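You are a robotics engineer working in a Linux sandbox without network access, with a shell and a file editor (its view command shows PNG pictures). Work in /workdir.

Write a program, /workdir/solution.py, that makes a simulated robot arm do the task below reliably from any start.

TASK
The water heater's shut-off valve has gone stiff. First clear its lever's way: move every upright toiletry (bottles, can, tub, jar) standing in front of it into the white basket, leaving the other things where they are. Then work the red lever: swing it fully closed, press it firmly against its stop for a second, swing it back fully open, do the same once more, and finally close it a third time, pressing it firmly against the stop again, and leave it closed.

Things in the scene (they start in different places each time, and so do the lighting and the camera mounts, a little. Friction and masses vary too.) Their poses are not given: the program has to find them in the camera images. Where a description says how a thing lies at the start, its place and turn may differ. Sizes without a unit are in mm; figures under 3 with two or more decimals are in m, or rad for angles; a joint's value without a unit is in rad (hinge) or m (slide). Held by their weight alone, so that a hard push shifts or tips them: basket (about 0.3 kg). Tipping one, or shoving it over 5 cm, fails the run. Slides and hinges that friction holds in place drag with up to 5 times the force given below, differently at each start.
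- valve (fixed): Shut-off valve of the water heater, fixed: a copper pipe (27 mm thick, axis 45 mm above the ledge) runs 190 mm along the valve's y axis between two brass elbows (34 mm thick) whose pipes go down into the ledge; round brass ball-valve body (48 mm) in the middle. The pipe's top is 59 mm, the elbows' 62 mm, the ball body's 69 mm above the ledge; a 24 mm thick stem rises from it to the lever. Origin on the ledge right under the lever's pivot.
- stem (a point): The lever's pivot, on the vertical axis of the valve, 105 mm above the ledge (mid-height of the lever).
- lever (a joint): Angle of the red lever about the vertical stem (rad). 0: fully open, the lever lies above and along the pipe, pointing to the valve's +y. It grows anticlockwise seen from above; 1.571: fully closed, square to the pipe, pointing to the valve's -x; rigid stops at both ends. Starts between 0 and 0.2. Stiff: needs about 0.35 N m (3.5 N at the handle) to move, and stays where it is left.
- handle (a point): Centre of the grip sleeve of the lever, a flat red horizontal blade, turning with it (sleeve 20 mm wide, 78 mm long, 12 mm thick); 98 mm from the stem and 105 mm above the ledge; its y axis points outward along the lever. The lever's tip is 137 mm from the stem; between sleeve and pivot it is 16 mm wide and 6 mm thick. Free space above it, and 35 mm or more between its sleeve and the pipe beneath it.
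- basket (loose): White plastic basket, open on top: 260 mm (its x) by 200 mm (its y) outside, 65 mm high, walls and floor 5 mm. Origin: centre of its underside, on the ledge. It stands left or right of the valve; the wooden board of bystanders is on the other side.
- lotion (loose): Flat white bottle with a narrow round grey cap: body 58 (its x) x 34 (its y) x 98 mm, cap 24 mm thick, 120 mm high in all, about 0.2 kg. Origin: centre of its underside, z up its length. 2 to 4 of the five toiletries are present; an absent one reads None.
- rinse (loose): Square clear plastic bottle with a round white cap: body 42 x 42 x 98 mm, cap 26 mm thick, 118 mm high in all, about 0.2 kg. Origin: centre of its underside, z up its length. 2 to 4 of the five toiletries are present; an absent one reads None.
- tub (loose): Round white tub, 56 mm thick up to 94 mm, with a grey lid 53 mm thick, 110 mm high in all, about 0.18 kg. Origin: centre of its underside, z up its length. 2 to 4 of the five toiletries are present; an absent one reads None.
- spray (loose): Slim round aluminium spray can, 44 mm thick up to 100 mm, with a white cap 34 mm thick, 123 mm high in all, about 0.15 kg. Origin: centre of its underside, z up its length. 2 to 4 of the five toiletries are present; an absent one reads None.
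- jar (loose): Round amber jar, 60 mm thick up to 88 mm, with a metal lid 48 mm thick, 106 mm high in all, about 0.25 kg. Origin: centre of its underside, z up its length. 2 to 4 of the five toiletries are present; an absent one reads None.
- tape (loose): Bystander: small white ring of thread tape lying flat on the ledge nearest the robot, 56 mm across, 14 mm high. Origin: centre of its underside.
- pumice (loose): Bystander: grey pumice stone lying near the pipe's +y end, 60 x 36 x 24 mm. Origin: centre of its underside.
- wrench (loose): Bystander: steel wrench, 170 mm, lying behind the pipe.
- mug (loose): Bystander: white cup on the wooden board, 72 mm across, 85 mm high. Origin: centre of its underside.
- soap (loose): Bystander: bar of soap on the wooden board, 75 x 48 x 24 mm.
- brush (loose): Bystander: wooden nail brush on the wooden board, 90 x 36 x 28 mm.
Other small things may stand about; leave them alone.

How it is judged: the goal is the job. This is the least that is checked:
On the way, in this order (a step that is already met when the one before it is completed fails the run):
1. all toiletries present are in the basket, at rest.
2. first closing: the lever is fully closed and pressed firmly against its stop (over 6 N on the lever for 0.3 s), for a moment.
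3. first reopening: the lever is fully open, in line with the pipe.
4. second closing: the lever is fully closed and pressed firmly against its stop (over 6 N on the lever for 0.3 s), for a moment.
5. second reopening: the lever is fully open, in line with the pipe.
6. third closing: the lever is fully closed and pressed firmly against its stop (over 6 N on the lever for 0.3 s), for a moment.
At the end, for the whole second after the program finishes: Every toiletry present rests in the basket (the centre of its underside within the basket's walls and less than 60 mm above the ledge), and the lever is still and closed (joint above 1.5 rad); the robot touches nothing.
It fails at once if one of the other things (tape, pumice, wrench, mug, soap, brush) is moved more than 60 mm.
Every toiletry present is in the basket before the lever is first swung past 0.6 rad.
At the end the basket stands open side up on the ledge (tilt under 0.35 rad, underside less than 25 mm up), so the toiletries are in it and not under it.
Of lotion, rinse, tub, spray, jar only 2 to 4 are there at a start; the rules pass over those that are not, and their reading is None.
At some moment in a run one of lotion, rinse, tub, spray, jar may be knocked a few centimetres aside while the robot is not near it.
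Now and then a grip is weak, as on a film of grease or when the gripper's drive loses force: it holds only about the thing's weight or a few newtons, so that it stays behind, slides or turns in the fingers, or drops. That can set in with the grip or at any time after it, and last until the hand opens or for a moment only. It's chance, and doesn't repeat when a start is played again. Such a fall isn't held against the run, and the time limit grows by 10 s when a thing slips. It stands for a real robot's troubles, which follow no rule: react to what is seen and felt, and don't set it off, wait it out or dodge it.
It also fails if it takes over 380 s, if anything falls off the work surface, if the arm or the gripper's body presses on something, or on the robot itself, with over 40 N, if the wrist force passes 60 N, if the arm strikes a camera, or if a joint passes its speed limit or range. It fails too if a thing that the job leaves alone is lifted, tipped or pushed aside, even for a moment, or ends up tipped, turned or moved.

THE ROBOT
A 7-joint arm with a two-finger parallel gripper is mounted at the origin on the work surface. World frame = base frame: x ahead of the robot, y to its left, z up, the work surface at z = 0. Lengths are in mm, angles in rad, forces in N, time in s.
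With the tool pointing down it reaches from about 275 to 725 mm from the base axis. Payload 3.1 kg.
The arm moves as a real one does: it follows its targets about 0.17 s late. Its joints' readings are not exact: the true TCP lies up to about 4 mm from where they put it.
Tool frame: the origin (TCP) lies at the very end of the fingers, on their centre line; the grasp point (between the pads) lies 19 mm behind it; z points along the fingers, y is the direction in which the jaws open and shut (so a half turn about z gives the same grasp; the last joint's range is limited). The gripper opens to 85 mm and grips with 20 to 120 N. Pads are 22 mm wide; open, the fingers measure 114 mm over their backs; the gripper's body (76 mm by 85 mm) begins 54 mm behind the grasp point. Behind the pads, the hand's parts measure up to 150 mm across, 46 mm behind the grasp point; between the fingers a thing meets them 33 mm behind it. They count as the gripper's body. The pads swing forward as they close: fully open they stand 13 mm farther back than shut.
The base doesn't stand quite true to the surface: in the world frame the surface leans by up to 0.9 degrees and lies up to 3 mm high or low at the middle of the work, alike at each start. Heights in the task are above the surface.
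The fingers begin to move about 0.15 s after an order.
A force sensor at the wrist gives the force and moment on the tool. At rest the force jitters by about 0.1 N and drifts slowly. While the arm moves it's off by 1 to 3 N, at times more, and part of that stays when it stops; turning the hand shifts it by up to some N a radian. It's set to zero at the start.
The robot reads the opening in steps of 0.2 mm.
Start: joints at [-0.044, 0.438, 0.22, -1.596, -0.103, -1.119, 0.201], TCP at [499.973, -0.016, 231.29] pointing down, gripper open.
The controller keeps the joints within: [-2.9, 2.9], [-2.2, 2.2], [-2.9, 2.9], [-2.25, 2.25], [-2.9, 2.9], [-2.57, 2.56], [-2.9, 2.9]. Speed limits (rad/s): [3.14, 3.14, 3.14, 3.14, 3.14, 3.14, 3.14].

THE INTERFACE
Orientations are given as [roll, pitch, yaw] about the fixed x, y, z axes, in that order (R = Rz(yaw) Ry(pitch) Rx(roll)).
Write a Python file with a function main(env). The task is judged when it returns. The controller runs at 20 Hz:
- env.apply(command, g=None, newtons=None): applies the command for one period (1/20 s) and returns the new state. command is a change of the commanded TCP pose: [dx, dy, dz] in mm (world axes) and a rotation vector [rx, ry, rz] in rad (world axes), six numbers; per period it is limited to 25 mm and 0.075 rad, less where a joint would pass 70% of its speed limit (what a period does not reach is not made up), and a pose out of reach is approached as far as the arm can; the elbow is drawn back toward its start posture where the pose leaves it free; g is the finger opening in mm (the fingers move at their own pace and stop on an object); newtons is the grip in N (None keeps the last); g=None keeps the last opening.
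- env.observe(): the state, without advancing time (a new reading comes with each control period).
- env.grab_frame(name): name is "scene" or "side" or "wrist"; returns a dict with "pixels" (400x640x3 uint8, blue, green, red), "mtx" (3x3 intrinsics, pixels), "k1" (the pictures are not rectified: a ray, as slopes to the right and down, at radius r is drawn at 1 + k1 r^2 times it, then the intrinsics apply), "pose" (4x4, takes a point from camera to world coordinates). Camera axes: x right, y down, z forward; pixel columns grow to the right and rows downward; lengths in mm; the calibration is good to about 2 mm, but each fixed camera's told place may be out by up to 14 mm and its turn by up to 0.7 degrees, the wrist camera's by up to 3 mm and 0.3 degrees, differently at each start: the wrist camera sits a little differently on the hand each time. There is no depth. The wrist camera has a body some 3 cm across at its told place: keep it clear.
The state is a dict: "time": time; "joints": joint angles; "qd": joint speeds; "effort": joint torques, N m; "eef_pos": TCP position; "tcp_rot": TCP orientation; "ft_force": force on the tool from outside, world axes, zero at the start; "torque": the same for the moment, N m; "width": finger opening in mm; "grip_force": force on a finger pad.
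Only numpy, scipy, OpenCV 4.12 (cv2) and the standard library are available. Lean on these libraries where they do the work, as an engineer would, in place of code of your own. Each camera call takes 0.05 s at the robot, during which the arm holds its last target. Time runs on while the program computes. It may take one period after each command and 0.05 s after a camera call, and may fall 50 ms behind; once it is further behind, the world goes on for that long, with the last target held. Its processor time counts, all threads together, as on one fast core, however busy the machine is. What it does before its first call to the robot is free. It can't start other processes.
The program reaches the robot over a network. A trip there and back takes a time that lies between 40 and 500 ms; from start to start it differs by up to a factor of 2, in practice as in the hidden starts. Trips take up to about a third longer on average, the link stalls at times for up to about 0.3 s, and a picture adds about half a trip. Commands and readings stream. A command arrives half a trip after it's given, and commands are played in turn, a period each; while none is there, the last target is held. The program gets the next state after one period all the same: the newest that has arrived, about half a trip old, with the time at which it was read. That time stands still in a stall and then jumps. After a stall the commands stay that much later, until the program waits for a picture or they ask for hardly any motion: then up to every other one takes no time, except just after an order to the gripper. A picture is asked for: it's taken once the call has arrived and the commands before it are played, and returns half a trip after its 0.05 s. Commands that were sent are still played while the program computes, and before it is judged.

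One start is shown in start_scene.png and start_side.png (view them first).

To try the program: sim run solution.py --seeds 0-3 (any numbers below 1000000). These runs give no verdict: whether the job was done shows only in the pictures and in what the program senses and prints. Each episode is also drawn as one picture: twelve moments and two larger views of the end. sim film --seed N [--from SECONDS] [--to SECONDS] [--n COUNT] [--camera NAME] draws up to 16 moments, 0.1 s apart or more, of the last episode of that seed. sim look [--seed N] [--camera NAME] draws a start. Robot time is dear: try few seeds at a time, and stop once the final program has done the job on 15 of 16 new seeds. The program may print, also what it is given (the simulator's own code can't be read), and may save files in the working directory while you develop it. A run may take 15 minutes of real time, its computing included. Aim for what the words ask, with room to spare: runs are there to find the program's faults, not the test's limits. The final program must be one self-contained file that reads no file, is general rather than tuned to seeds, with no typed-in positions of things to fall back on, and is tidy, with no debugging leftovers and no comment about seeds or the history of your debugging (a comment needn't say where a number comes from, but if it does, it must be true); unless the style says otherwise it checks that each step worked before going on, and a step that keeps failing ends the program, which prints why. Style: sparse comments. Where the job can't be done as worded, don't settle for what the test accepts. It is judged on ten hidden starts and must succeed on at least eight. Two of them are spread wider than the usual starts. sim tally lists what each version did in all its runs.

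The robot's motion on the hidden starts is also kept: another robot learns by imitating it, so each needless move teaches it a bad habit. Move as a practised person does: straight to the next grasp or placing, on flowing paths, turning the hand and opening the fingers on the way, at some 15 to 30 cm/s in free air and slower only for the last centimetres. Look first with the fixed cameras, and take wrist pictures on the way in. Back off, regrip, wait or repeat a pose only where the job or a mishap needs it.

View /workdir/start_scene.png

View /workdir/start_side.png

```bash
cd /workdir; ls -la; sim --help; sim run --help; sim look --help; sim film --help; nproc; python3 -V
```

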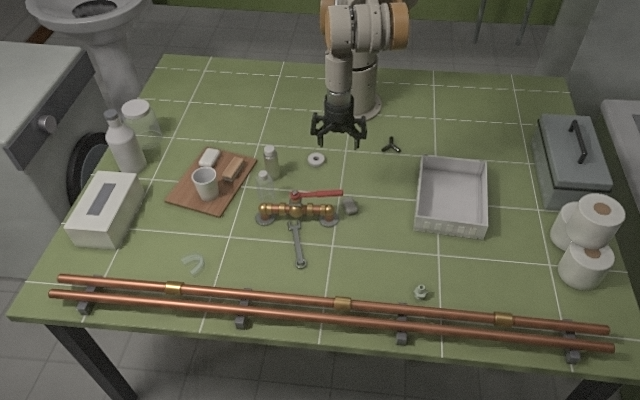

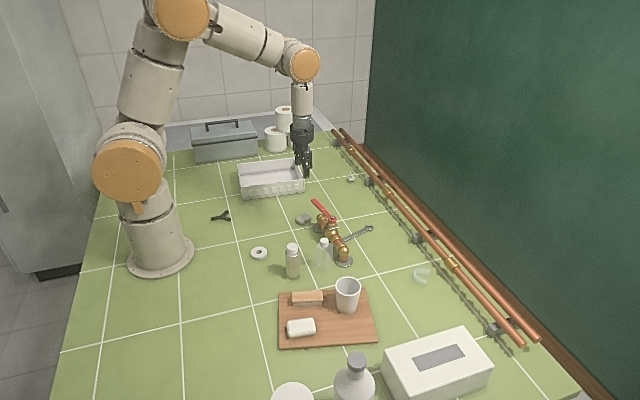

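```text
total 728
drwxr-xr-x  3 agent agent   4096 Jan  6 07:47 .
drwxr-xr-x 23 root  root    4096 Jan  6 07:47 ..
drwxr-xr-x  2 agent agent   4096 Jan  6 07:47 pics
-rw-r--r--  1 agent agent 352460 Jan  1  1970 start_scene.png
-rw-r--r--  1 agent agent 373661 Jan  1  1970 start_side.png
usage: sim [-h] {run,look,film,tally} ...

positional arguments:
  {run,look,film,tally}

options:
  -h, --help            show this help message and exit
usage: sim run [-h] [--seeds SEEDS] [--film] program

positional arguments:
  program

options:
  -h, --help     show this help message and exit
  --seeds SEEDS
  --film
usage: sim look [-h] [--seed SEED] [--camera CAMERA]

options:
  -h, --help       show this help message and exit
  --seed SEED
  --camera CAMERA
usage: sim film [-h] [--seed SEED] [--from START] [--to STOP] [--n N]
                [--camera CAMERA]

options:
  -h, --help       show this help message and exit
  --seed SEED
  --from START
  --to STOP
  --n N
  --camera CAMERA
4
Python 3.13.15
```

```bash
cd /workdir; cat > cap.py <<'E'
import numpy as np, pickle, time
def main(env):
    s=env.observe(); print(s)
    out={'s':s}
    for n in ('scene','side','wrist'):
        f=env.grab_frame(n); out[n]=f
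        print(n,f.keys(),f['mtx'],f['k1'],f['pose'],env.observe()['time'])
    import os
    pickle.dump(out,open('/workdir/d/cap_%d.pkl'%int(time.time()*1000),'wb'))
E
mkdir -p d; sim run cap.py --seeds 0-0; ls d pics; sim look --seed 1; sim tally
```

```text
seed 0: ran (2.38 s)
  peaks (forces smoothed over 0.04 s; joint_speed as a share of its limit): {'wrist_N': 0.43, 'joint_speed': 0.0}
  printed:
    {'time': 0.0, 'joints': array([-0.04361935,  0.44531625,  0.22069491, -1.60163031, -0.10169575,
           -1.1193614 ,  0.20132673]), 'qd': array([-0.01047546, -0.004041  , -0.00962839,  0.00268783, -0.0020543 ,
            0.00166508,  0.00024346]), 'effort': array([-2.81974540e-01, -6.31903756e+01, -3.55211774e+00,  2.06718380e+01,
           -1.81495403e+00, -1.73348101e-01,  4.91895048e-02]), 'eef_pos': array([496.02344403,   0.65068512, 225.74545069]), 'tcp_rot': array([-3.14071411e+00,  1.34500642e-02,  9.35839438e-04]), 'ft_force': array([0., 0., 0.]), 'torque': array([-0.00206708, -0.00133706, -0.00310921]), 'grip_force': 0.0, 'width': 85.51100000000001}
    scene dict_keys(['pixels', 'mtx', 'k1', 'pose']) [[504.20060006   0.         335.8291617 ]
     [  0.         504.20060006 201.04840327]
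     [  0.           0.           1.        ]] 0.05453310777393861 [[-8.80066165e-02  7.59903110e-01 -6.44051317e-01  1.48074412e+03]
     [ 9.96028754e-01  7.58767563e-02 -4.65772472e-02  6.15512962e+01]
     [ 1.34743299e-02 -6.45592737e-01 -7.63563004e-01  1.20146772e+03]
     [ 0.00000000e+00  0.00000000e+00  0.00000000e+00  1.00000000e+00]] 0.2583
    side dict_keys(['pixels', 'mtx', 'k1', 'pose']) [[377.65478922   0.         317.46207042]
     [  0.         377.65478922 202.3323392 ]
     [  0.           0.           1.        ]] -0.018184263875108988 [[ 9.37562454e-01 -2.05330940e-01  2.80741608e-01  1.72741296e+02]
     [-3.47592405e-01 -5.24125098e-01  7.77478232e-01 -1.05799428e+03]
     [-1.24966137e-02 -8.26518050e-01 -5.62771488e-01  8.41616821e+02]
     [ 0.00000000e+00  0.00000000e+00  0.00000000e+00  1.00000000e+00]] 0.6167
    wrist dict_keys(['pixels', 'mtx', 'k1', 'pose']) [[367.13293241   0.         323.30348083]
     [  0.         367.13293241 197.95604938]
     [  0.           0.           1.        ]] -0.014425258702199836 [[-2.29809837e-04 -9.54848661e-01 -2.97092546e-01  5.70058778e+02]
     [-9.99999938e-01  1.40314098e-04  3.22563104e-04  1.50868597e+01]
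     [-2.66312675e-04  2.97092602e-01 -9.54848635e-01  3.66455735e+02]
     [ 0.00000000e+00  0.00000000e+00  0.00000000e+00  1.00000000e+00]] 0.975
1 run
d:
cap_1799221720543.pkl

pics:
picture: /workdir/pics/look_1.png
version 1, cap.py: 1 runs, on seeds 0; peak wrist force 0 N, highest fall 0 mm, largest shift of a thing to be left alone 0 mm
The program as it stands hasn't run.
```

```bash
cd /workdir; cat > cap.py <<'E'
import numpy as np, pickle, time
def main(env):
    out={'s':env.observe()}
    for n in ('scene','side','wrist'):
        out[n]=env.grab_frame(n)
    fn='/workdir/d/cap_%d.pkl'%int(time.time()*1000)
    pickle.dump(out,open(fn,'wb')); print(fn, env.observe()['time'])
E
mv d/cap_*.pkl d/s0.pkl; sim run cap.py --seeds 1-11 > o.txt; cat o.txt | grep -v peaks; python3 - <<'E'
import re,os
t=open('/workdir/o.txt').read()
for s,f in re.findall(r'seed (\d+).*?(/workdir/d/cap_\d+.pkl)',t,re.S): os.rename(f,'/workdir/d/s%s.pkl'%s)
E
ls d pics
```

View /workdir/pics/look_1.png

```text
seed 1: ran (2.18 s)
  printed:
    /workdir/d/cap_1799221737019.pkl 0.8083
seed 2: ran (2.32 s)
  printed:
    /workdir/d/cap_1799221737892.pkl 0.925
seed 3: ran (2.19 s)
  printed:
    /workdir/d/cap_1799221737832.pkl 0.8083
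seed 4: ran (2.26 s)
  printed:
    /workdir/d/cap_1799221737885.pkl 0.8667
seed 5: ran (2.09 s)
  printed:
    /workdir/d/cap_1799221741068.pkl 0.725
seed 6: ran (2.02 s)
  printed:
    /workdir/d/cap_1799221741422.pkl 0.6667
seed 7: ran (2.1 s)
  printed:
    /workdir/d/cap_1799221741525.pkl 0.7333
seed 8: ran (2.5 s)
  printed:
    /workdir/d/cap_1799221742141.pkl 1.0833
seed 9: ran (2.25 s)
  printed:
    /workdir/d/cap_1799221744578.pkl 0.8667
seed 10: ran (2.51 s)
  printed:
    /workdir/d/cap_1799221745116.pkl 1.0917
seed 11: ran (2.41 s)
  printed:
    /workdir/d/cap_1799221745024.pkl 1.0
11 run
d:
s0.pkl
s1.pkl
s10.pkl
s11.pkl
s2.pkl
s3.pkl
s4.pkl
s5.pkl
s6.pkl
s7.pkl
s8.pkl
s9.pkl

pics:
look_1.png
```

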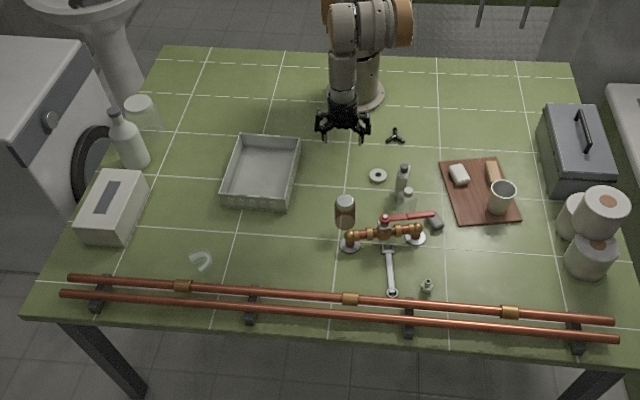

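```bash
cd /workdir; cat > mont.py <<'E'
import pickle,cv2,numpy as np
D=[pickle.load(open(f'd/s{i}.pkl','rb')) for i in range(12)]
def grid(L,c): return np.vstack([np.hstack(L[i:i+c]) for i in range(0,len(L),c)])
for k in (0,1):
  cv2.imwrite(f'pics/sc{k}.png',grid([cv2.resize(d['scene']['pixels'][100:300,140:540],None,fx=2.4,fy=2.4,interpolation=cv2.INTER_CUBIC) for d in D[6*k:6*k+6]],2))
  cv2.imwrite(f'pics/si{k}.png',grid([cv2.resize(d['side']['pixels'][130:370,170:440],None,fx=2.4,fy=2.4,interpolation=cv2.INTER_CUBIC) for d in D[6*k:6*k+6]],3))
cv2.imwrite('pics/wr.png',grid([d['wrist']['pixels'] for d in D],3))
for d in D: print([ (d[n]['pose'][:3,3].round(), round(d[n]['mtx'][0,0]),round(d[n]['k1'],3)) for n in ('scene','side','wrist')])
E
python3 mont.py
```

View /workdir/pics/sc0.png

View /workdir/pics/sc1.png

View /workdir/pics/si0.png

View /workdir/pics/si1.png

View /workdir/pics/wr.png

```text
[(array([1481.,   62., 1201.]), 504, 0.055), (array([  173., -1058.,   842.]), 378, -0.018), (array([570.,  15., 366.]), 367, -0.014)]
[(array([1468.,   85., 1194.]), 504, 0.055), (array([  189., -1061.,   839.]), 378, -0.018), (array([570.,  15., 366.]), 367, -0.014)]
[(array([1451.,   94., 1188.]), 504, 0.055), (array([  177., -1046.,   848.]), 378, -0.018), (array([570.,  15., 366.]), 367, -0.014)]
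[(array([1470.,   96., 1189.]), 504, 0.055), (array([  190., -1040.,   838.]), 378, -0.018), (array([570.,  15., 366.]), 367, -0.014)]
[(array([1493.,   84., 1191.]), 504, 0.055), (array([  166., -1053.,   837.]), 378, -0.018), (array([570.,  15., 366.]), 367, -0.014)]
[(array([1497.,   88., 1195.]), 504, 0.055), (array([  175., -1063.,   861.]), 378, -0.018), (array([570.,  15., 366.]), 367, -0.014)]
[(array([1485.,   96., 1205.]), 504, 0.055), (array([  171., -1027.,   835.]), 378, -0.018), (array([570.,  15., 366.]), 367, -0.014)]
[(array([1454.,   75., 1171.]), 504, 0.055), (array([  163., -1059.,   840.]), 378, -0.018), (array([570.,  15., 366.]), 367, -0.014)]
[(array([1485.,  105., 1190.]), 504, 0.055), (array([  195., -1045.,   842.]), 378, -0.018), (array([570.,  15., 366.]), 367, -0.014)]
[(array([1447.,   86., 1201.]), 504, 0.055), (array([  164., -1034.,   837.]), 378, -0.018), (array([570.,  15., 366.]), 367, -0.014)]
[(array([1492.,   82., 1177.]), 504, 0.055), (array([  183., -1028.,   840.]), 378, -0.018), (array([570.,  15., 366.]), 367, -0.014)]
[(array([1461.,   79., 1203.]), 504, 0.055), (array([  192., -1073.,   855.]), 378, -0.018), (array([570.,  15., 366.]), 367, -0.014)]
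```

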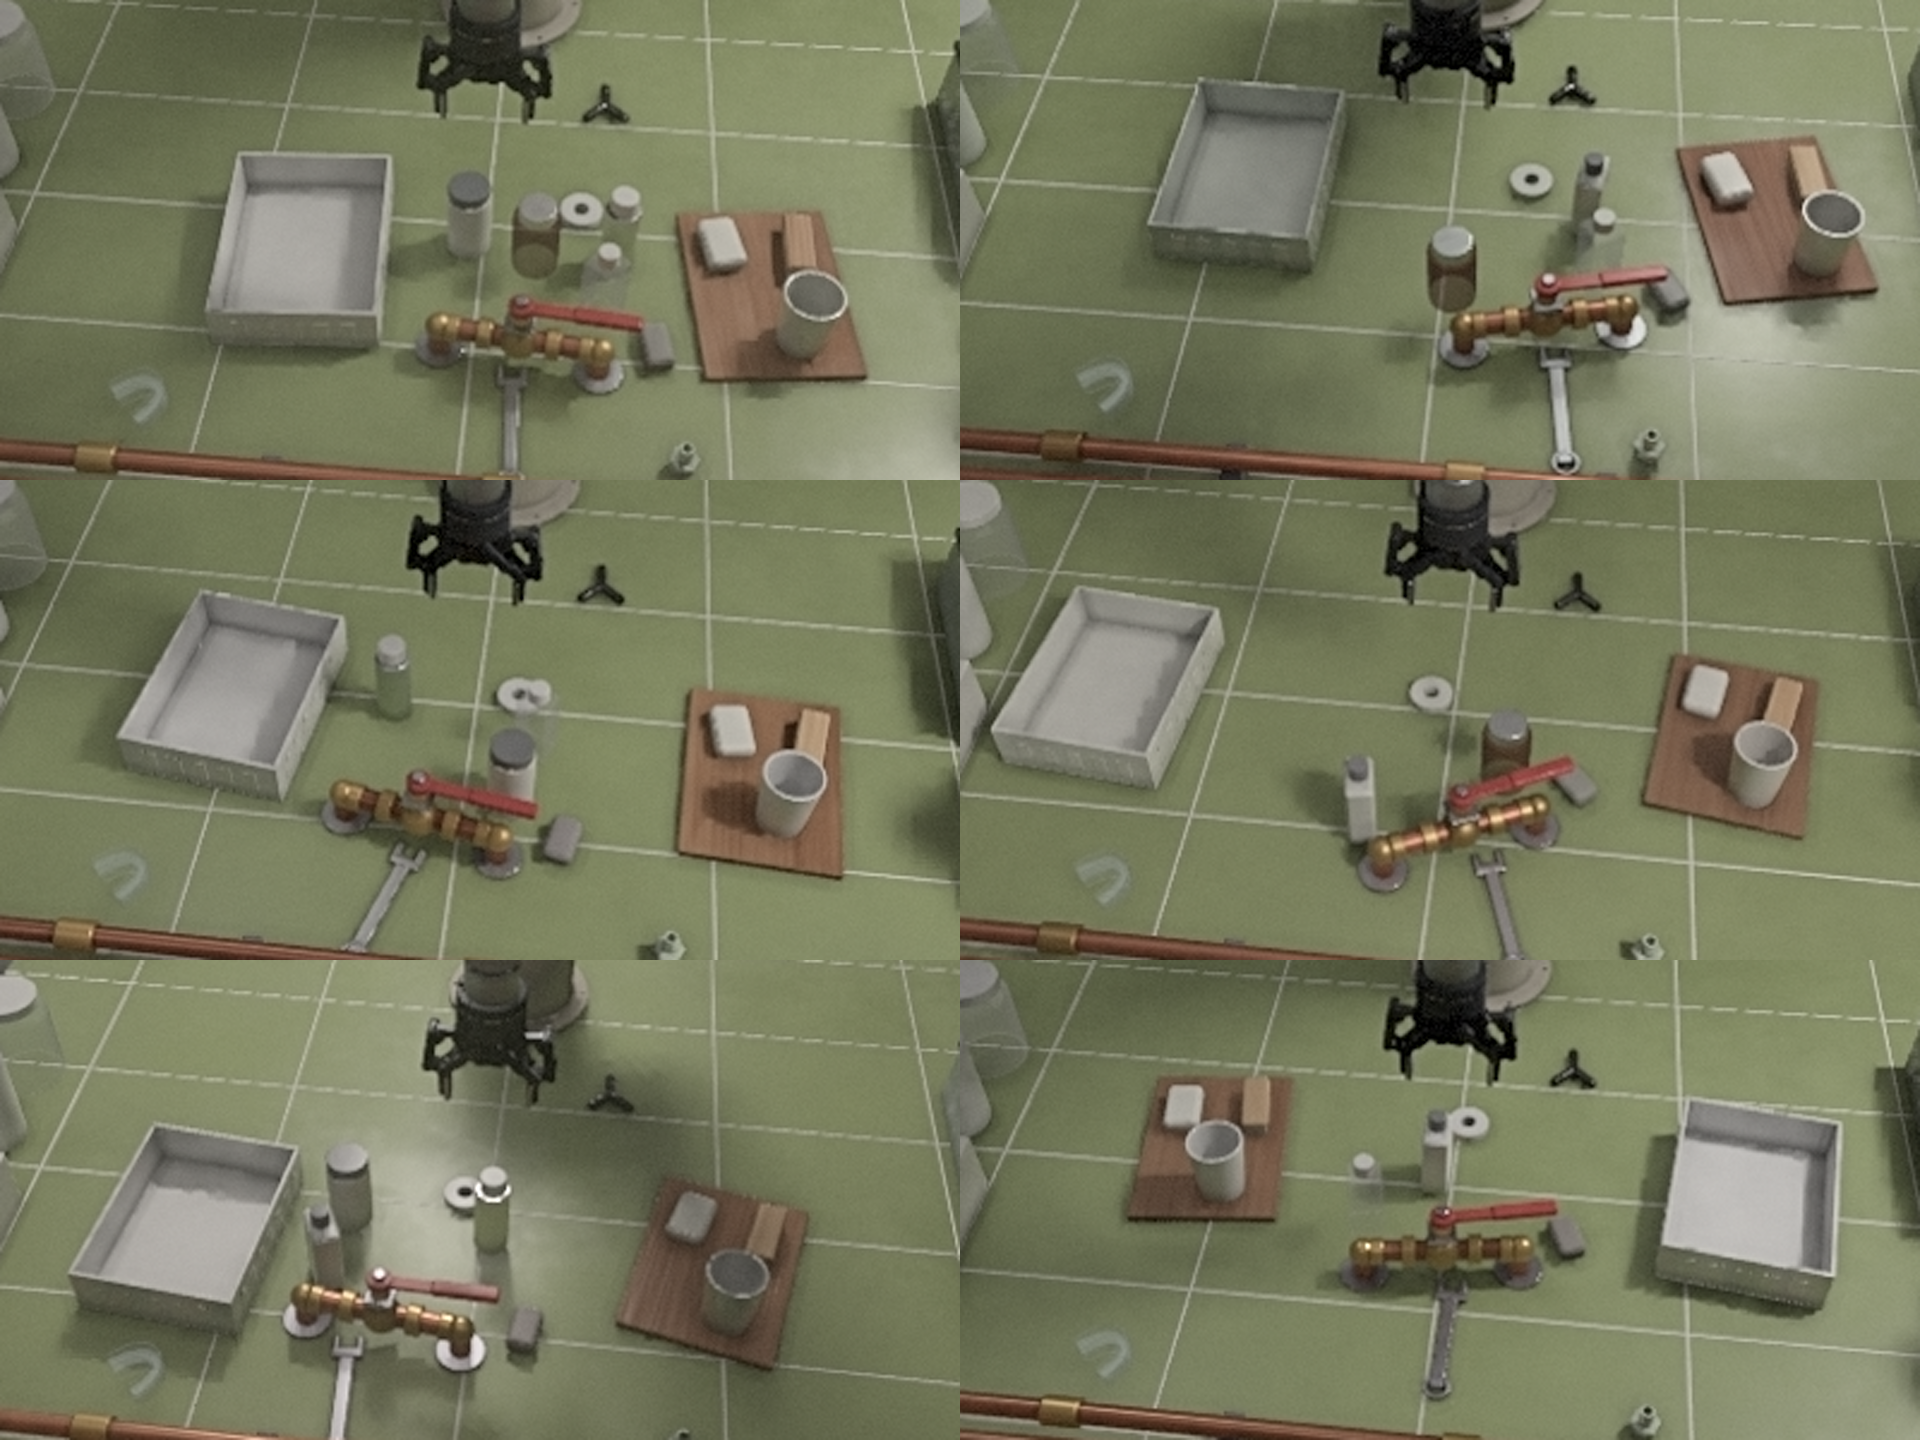

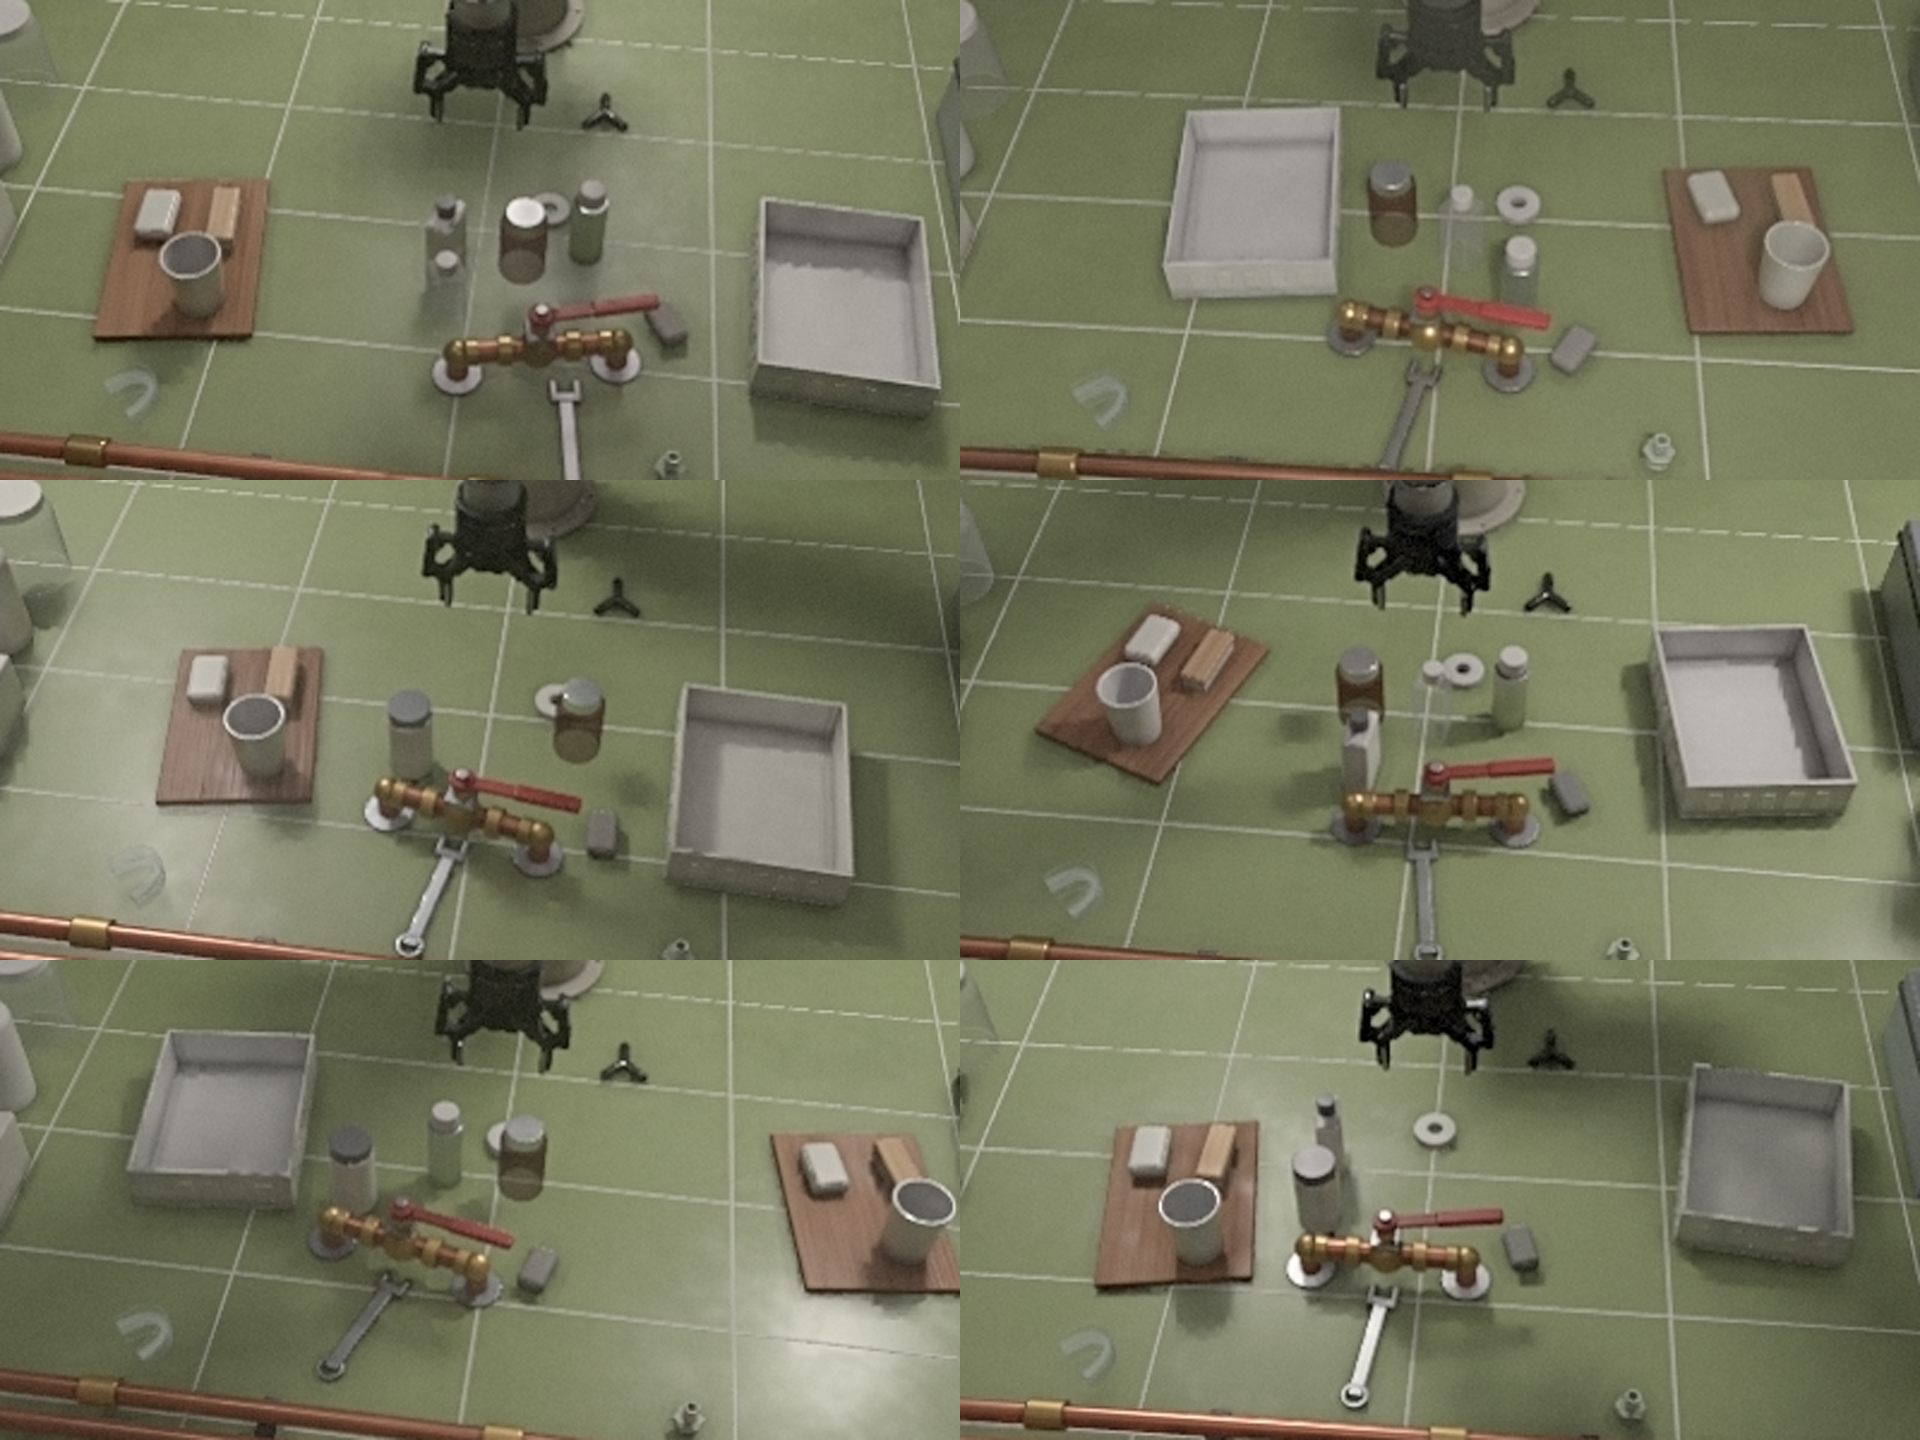

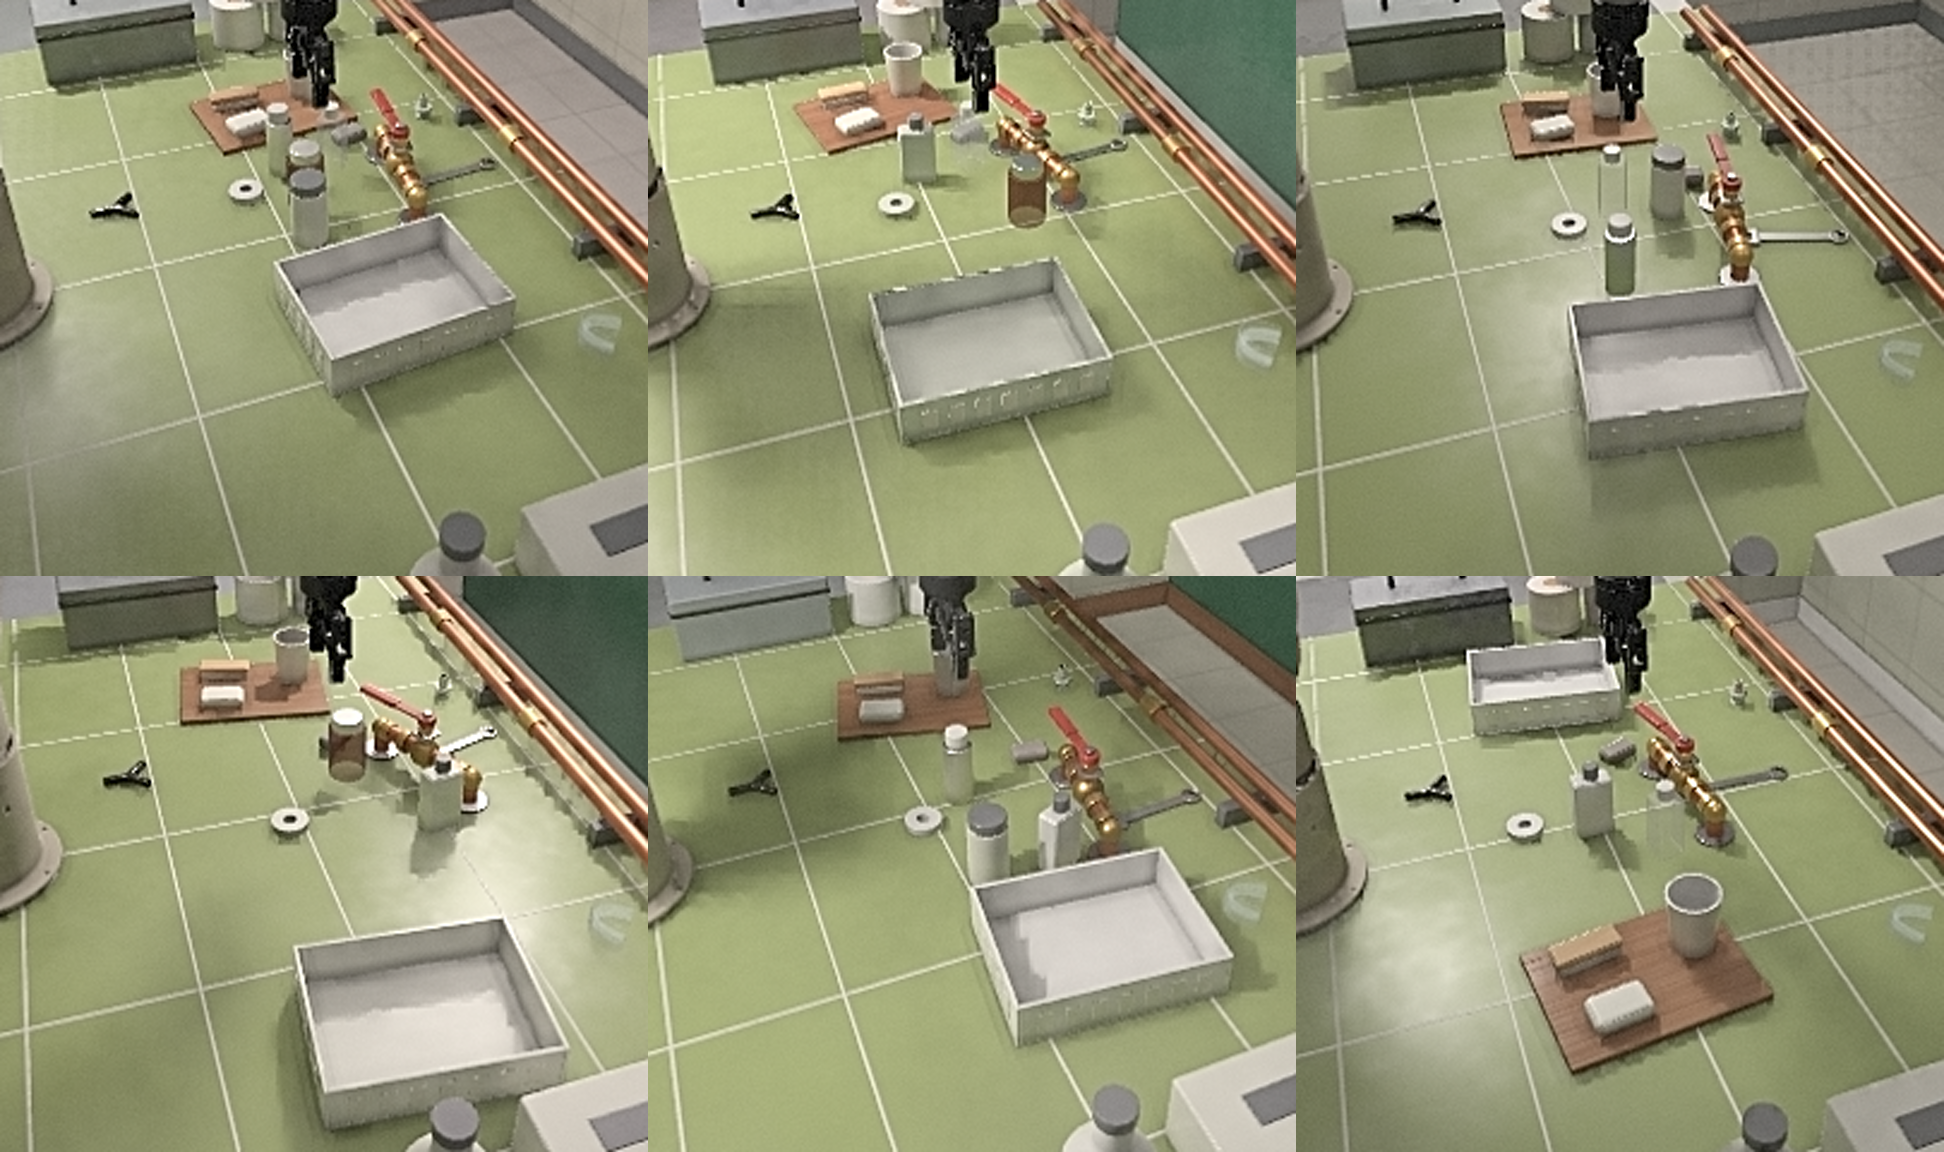

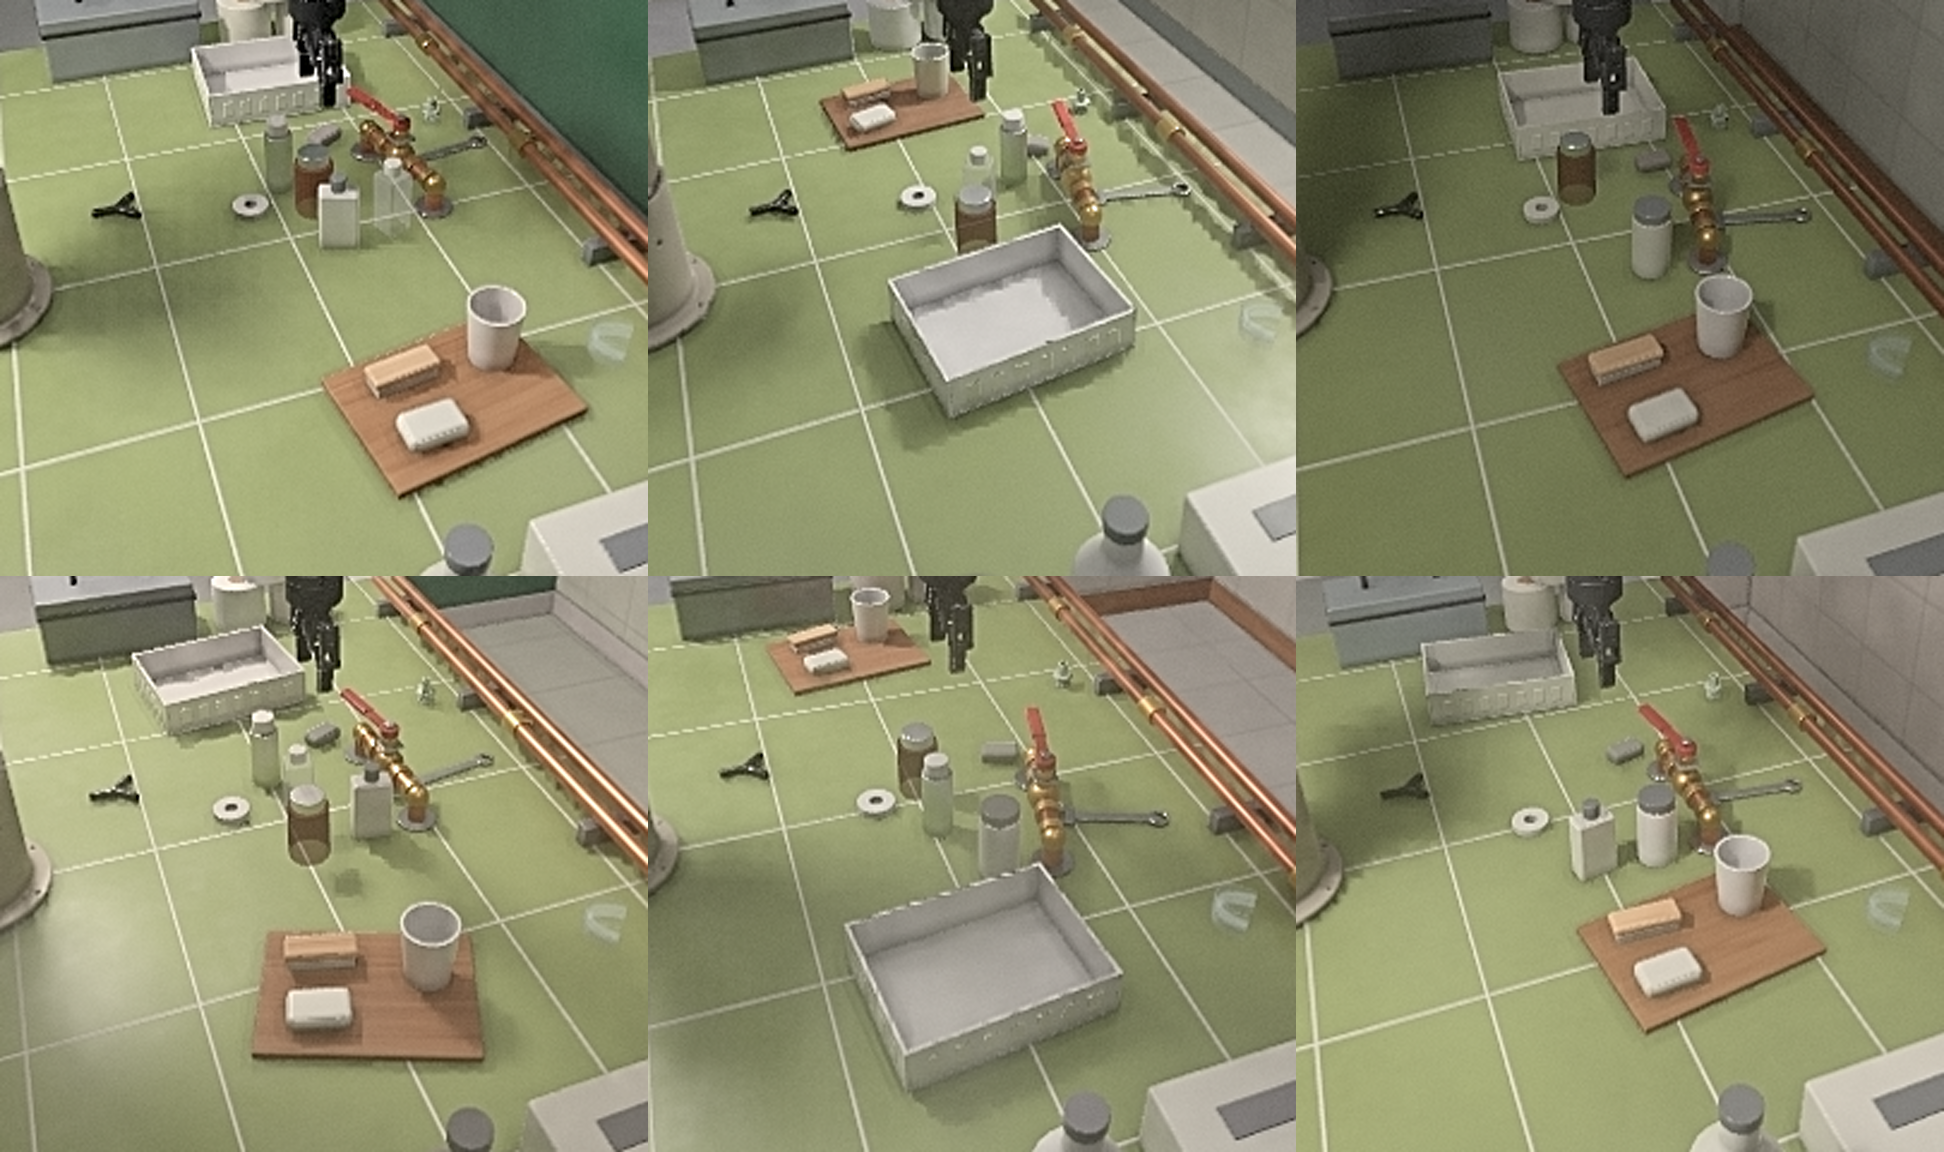

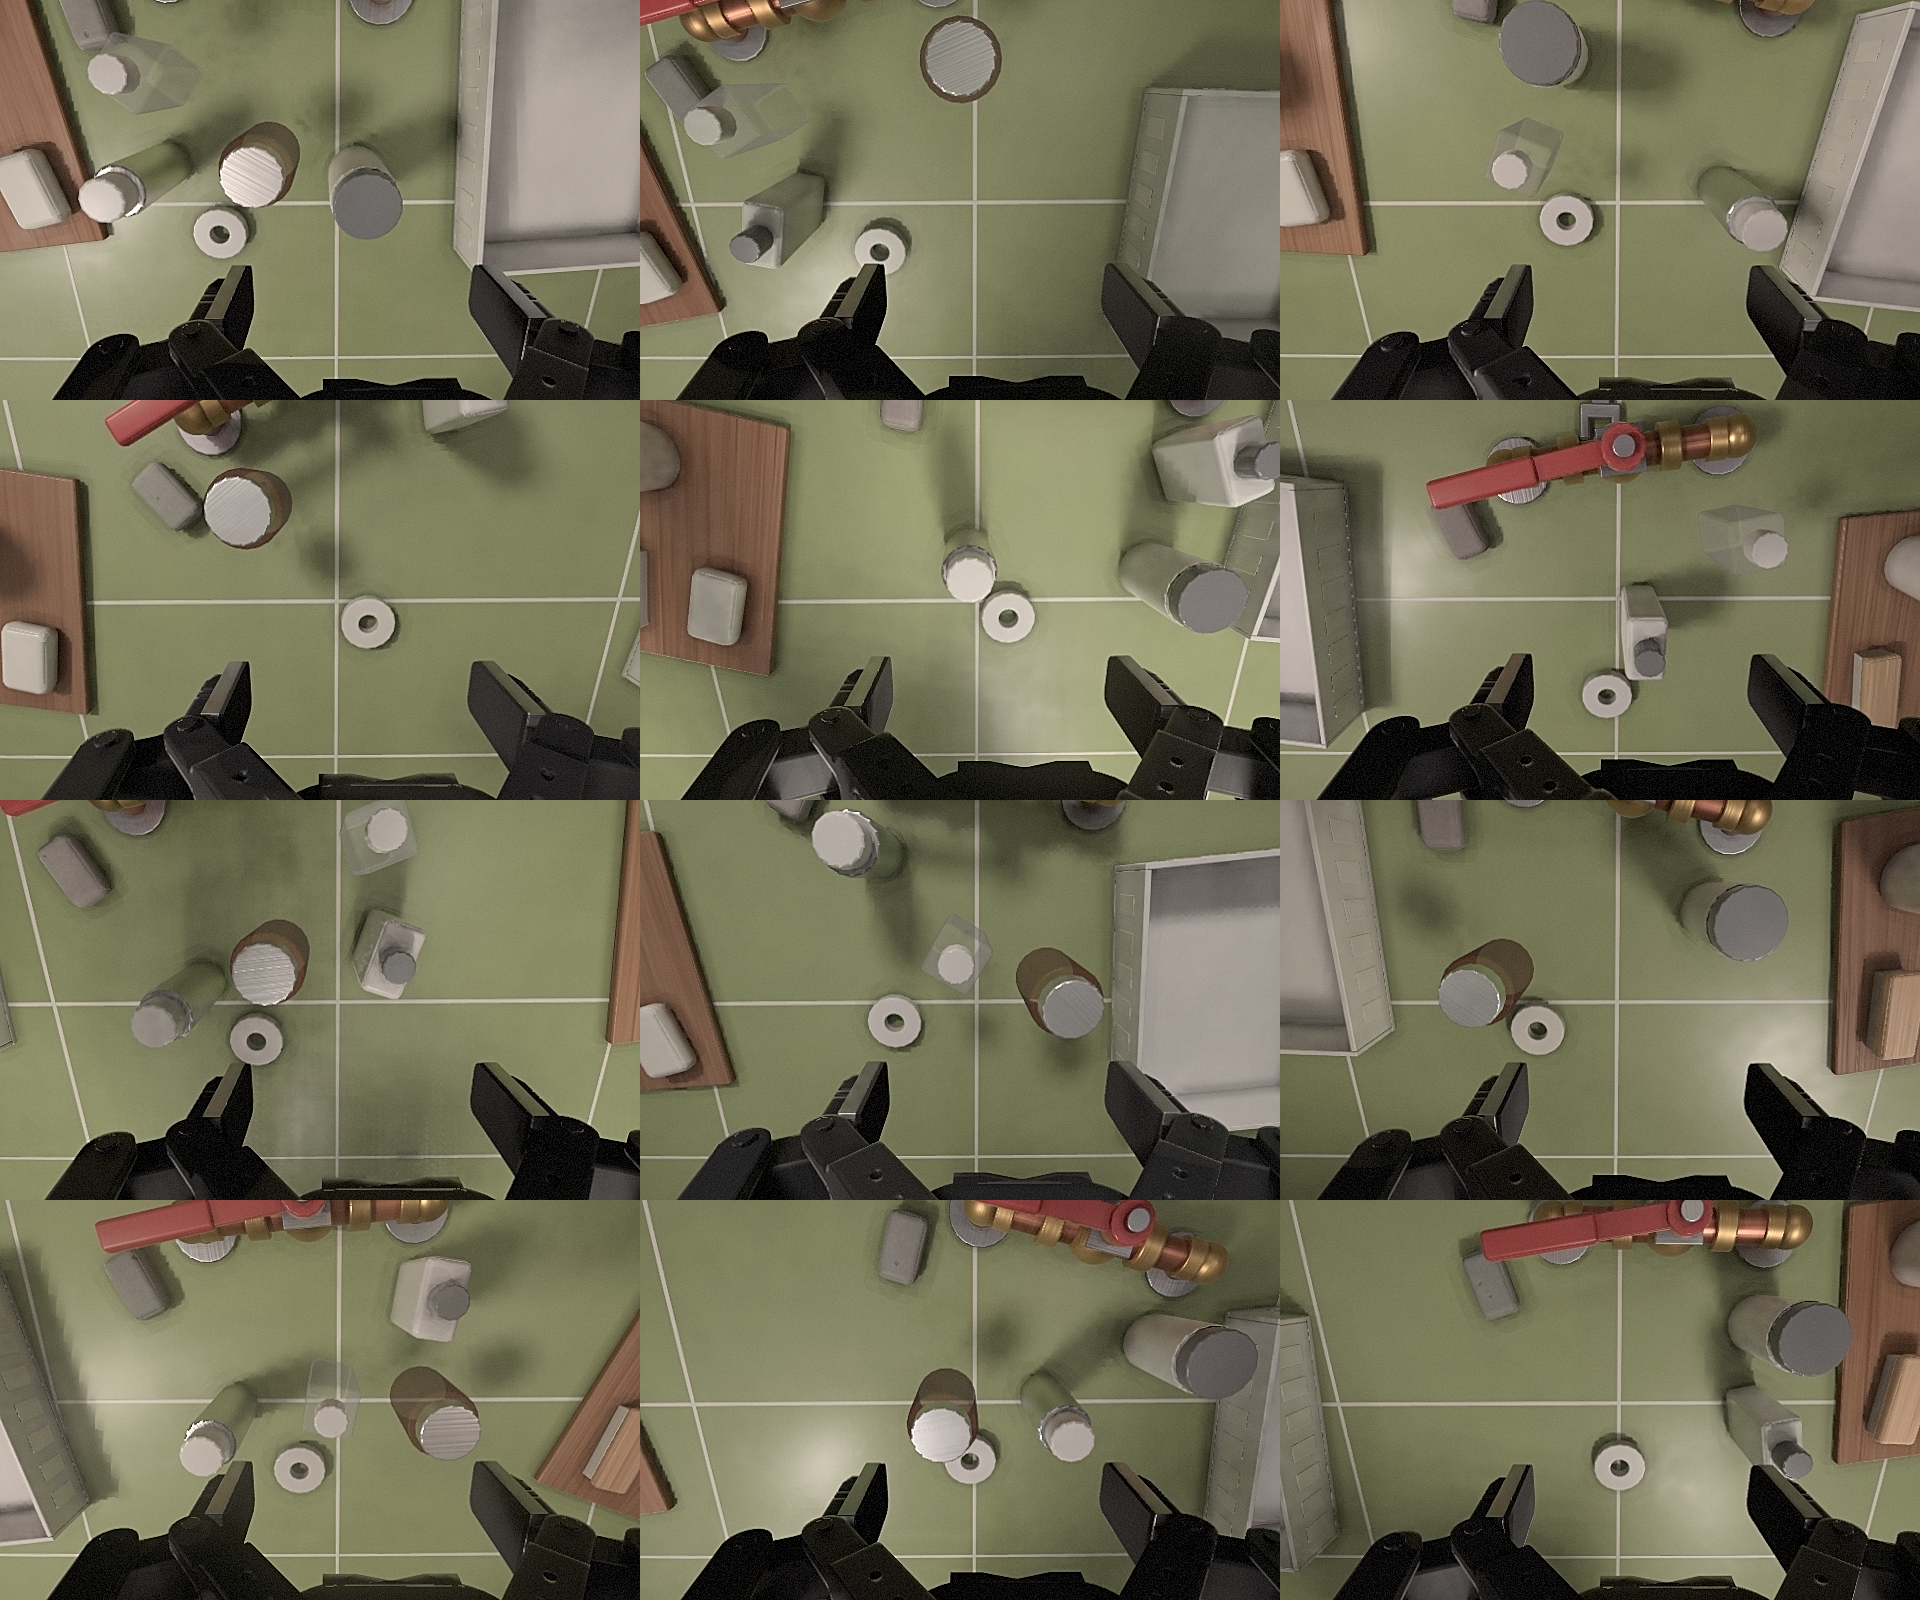

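```bash
cd /workdir; cat > exp1.py <<'E'
import numpy as np, pickle
def main(env):
    log=[]; cmd=np.array([499.973,-0.016,231.29]); s=env.observe()
    def ap(d,g=None,n=None,rz=0):
        nonlocal cmd,s
        s=env.apply(list(d)+[0,0,rz],g,n); cmd=cmd+d; log.append((cmd.copy(),s))
    def mv(p,v=200,g=None,rz=0):
        p0=cmd.copy(); p=np.array(p,float); n=int(max(np.linalg.norm(p-p0)/v,abs(rz)/.8)*1.5*20)+2; last=0
        for i in range(1,n+1):
            u=i/n; u=u*u*(3-2*u); ap(p0+(p-p0)*u-cmd,g,None,rz*(u-last)); last=u
    def wait(n,g=None):
        for i in range(n): ap(np.zeros(3),g)
    def rep(t): print(t,round(s['time'],2),cmd.round(1),(s['eef_pos']-cmd).round(2),s['tcp_rot'].round(4),s['ft_force'].round(2),s['width'],s['grip_force'])
    wait(15); rep('start')
    wait(30,0); rep('shut')
    for xy in [(330,-120),(300,-330),(330,230),(500,190)][:3]+[(690,-300)]:
        mv([*cmd[:2],200]); mv([*xy,200]); wait(10); rep('hi'); mv([*xy,22]); wait(12); rep('lo')
        f0=s['ft_force'][2]
        for i in range(200):
            ap(np.array([0,0,-.2]))
            if s['ft_force'][2]-f0>4: break
        wait(10); rep('touch')
    mv([*cmd[:2],230]); mv([500,0,230],rz=1.5,g=50); wait(15); rep('turned')
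    mv([500,0,230],rz=-3,g=85); wait(15); rep('turned'); print(s['joints'])
    pickle.dump(log,open('/workdir/d/exp1.pkl','wb'))
E
sim run exp1.py --seeds 5
```

```text
seed 5: ran (67.12 s)
  peaks (forces smoothed over 0.04 s; joint_speed as a share of its limit): {'wrist_N': 40.16, 'joint_speed': 0.6}
  printed:
    start 0.68 [500.   -0.  231.3] [-3.92  0.54 -5.52] [-3.1408e+00  1.3400e-02  7.0000e-04] [ 0.11 -0.22 -0.03] 85.51100000000001 0.0
    shut 2.18 [500.   -0.  231.3] [-3.93  0.54 -5.51] [-3.1408e+00  1.3400e-02  8.0000e-04] [ 0.05 -0.31  0.01] 0.0 0.0
    hi 4.63 [ 330. -120.  200.] [0.57 0.29 0.02] [ 3.1416e+00 -2.0000e-04  5.0000e-04] [ 0.38 -0.15 -0.07] 0.0 0.0
    lo 6.63 [ 330. -120.   22.] [-0.38  0.01  0.36] [-3.1416e+00  0.0000e+00 -2.0000e-04] [ 0.23 -0.12  0.04] 0.0 0.0
    touch 13.58 [ 330.  -120.    -3.8] [ 0.01 -0.07  1.17] [ 3.1413e+00 -1.0000e-04 -2.0000e-04] [-2.44  6.88 38.9 ] 0.0 19.42400073632598
    hi 17.33 [ 300. -330.  200.] [ 0.7   0.14 -0.24] [-3.1415e+00 -0.0000e+00  2.8000e-03] [ 0.16 -0.27  0.54] 0.0 0.0
    lo 19.33 [ 300. -330.   22.] [ 0.4  -0.28  0.58] [ 3.1408e+00 -8.0000e-04  2.0000e-04] [-0.03 -0.32  0.07] 0.0 0.0
    touch 23.43 [ 300.  -330.     7.6] [-0.01 -0.1   1.34] [ 3.1413e+00  3.0000e-04 -3.0000e-04] [-0.62  7.01 29.75] 0.0 14.859176413156092
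    hi 29.73 [330. 230. 200.] [ 0.76 -0.65  0.19] [ 3.1397e+00 -1.9000e-03 -3.0000e-04] [-0.24 -0.48 -0.01] 0.0 0.0
    lo 31.73 [330. 230.  22.] [-1.32 -1.35  0.01] [3.1394e+00 1.7000e-03 1.0000e-03] [ 0.31 -0.22  0.09] 0.0 0.0
    touch 38.48 [330. 230.  -3.] [ 0.03 -0.02  1.28] [ 3.1413e+00 -2.0000e-04 -1.0000e-04] [-7.88  0.75 34.27] 0.0 17.049623541533947
    hi 45.48 [ 690. -300.  200.] [-2.71 -3.73 -3.08] [-3.1394  0.0042 -0.008 ] [ 0.73 -0.23  0.7 ] 0.0 0.0
    lo 47.48 [ 690. -300.   22.] [0.09 0.12 0.54] [ 3.1414e+00 -0.0000e+00  2.0000e-04] [-0.03 -0.15  0.29] 0.0 0.0
    touch 53.63 [ 6.9e+02 -3.0e+02 -6.0e-01] [ 0.01 -0.05  1.54] [3.1409e+00 3.0000e-04 0.0000e+00] [-3.96  3.09 13.16] 0.0 6.53266073204577
    turned 59.08 [500.   0. 230.] [-4.42  1.68 -2.3 ] [ 3.1380e+00 -1.3000e-03  1.5009e+00] [-0.18 -0.61 -0.03] 50.095 0.0
    turned 65.53 [500.   0. 230.] [-4.4   2.19 -3.6 ] [ 3.1395 -0.0033 -1.4995] [ 0.2  -0.52  0.16] 85.045 0.0
    [ 0.07140477  0.47984549  0.06595903 -1.55559602 -0.03752353 -1.10960044
      1.64656041]
seed 5 drawn, picture: /workdir/pics/film_13_5.png
1 run
```

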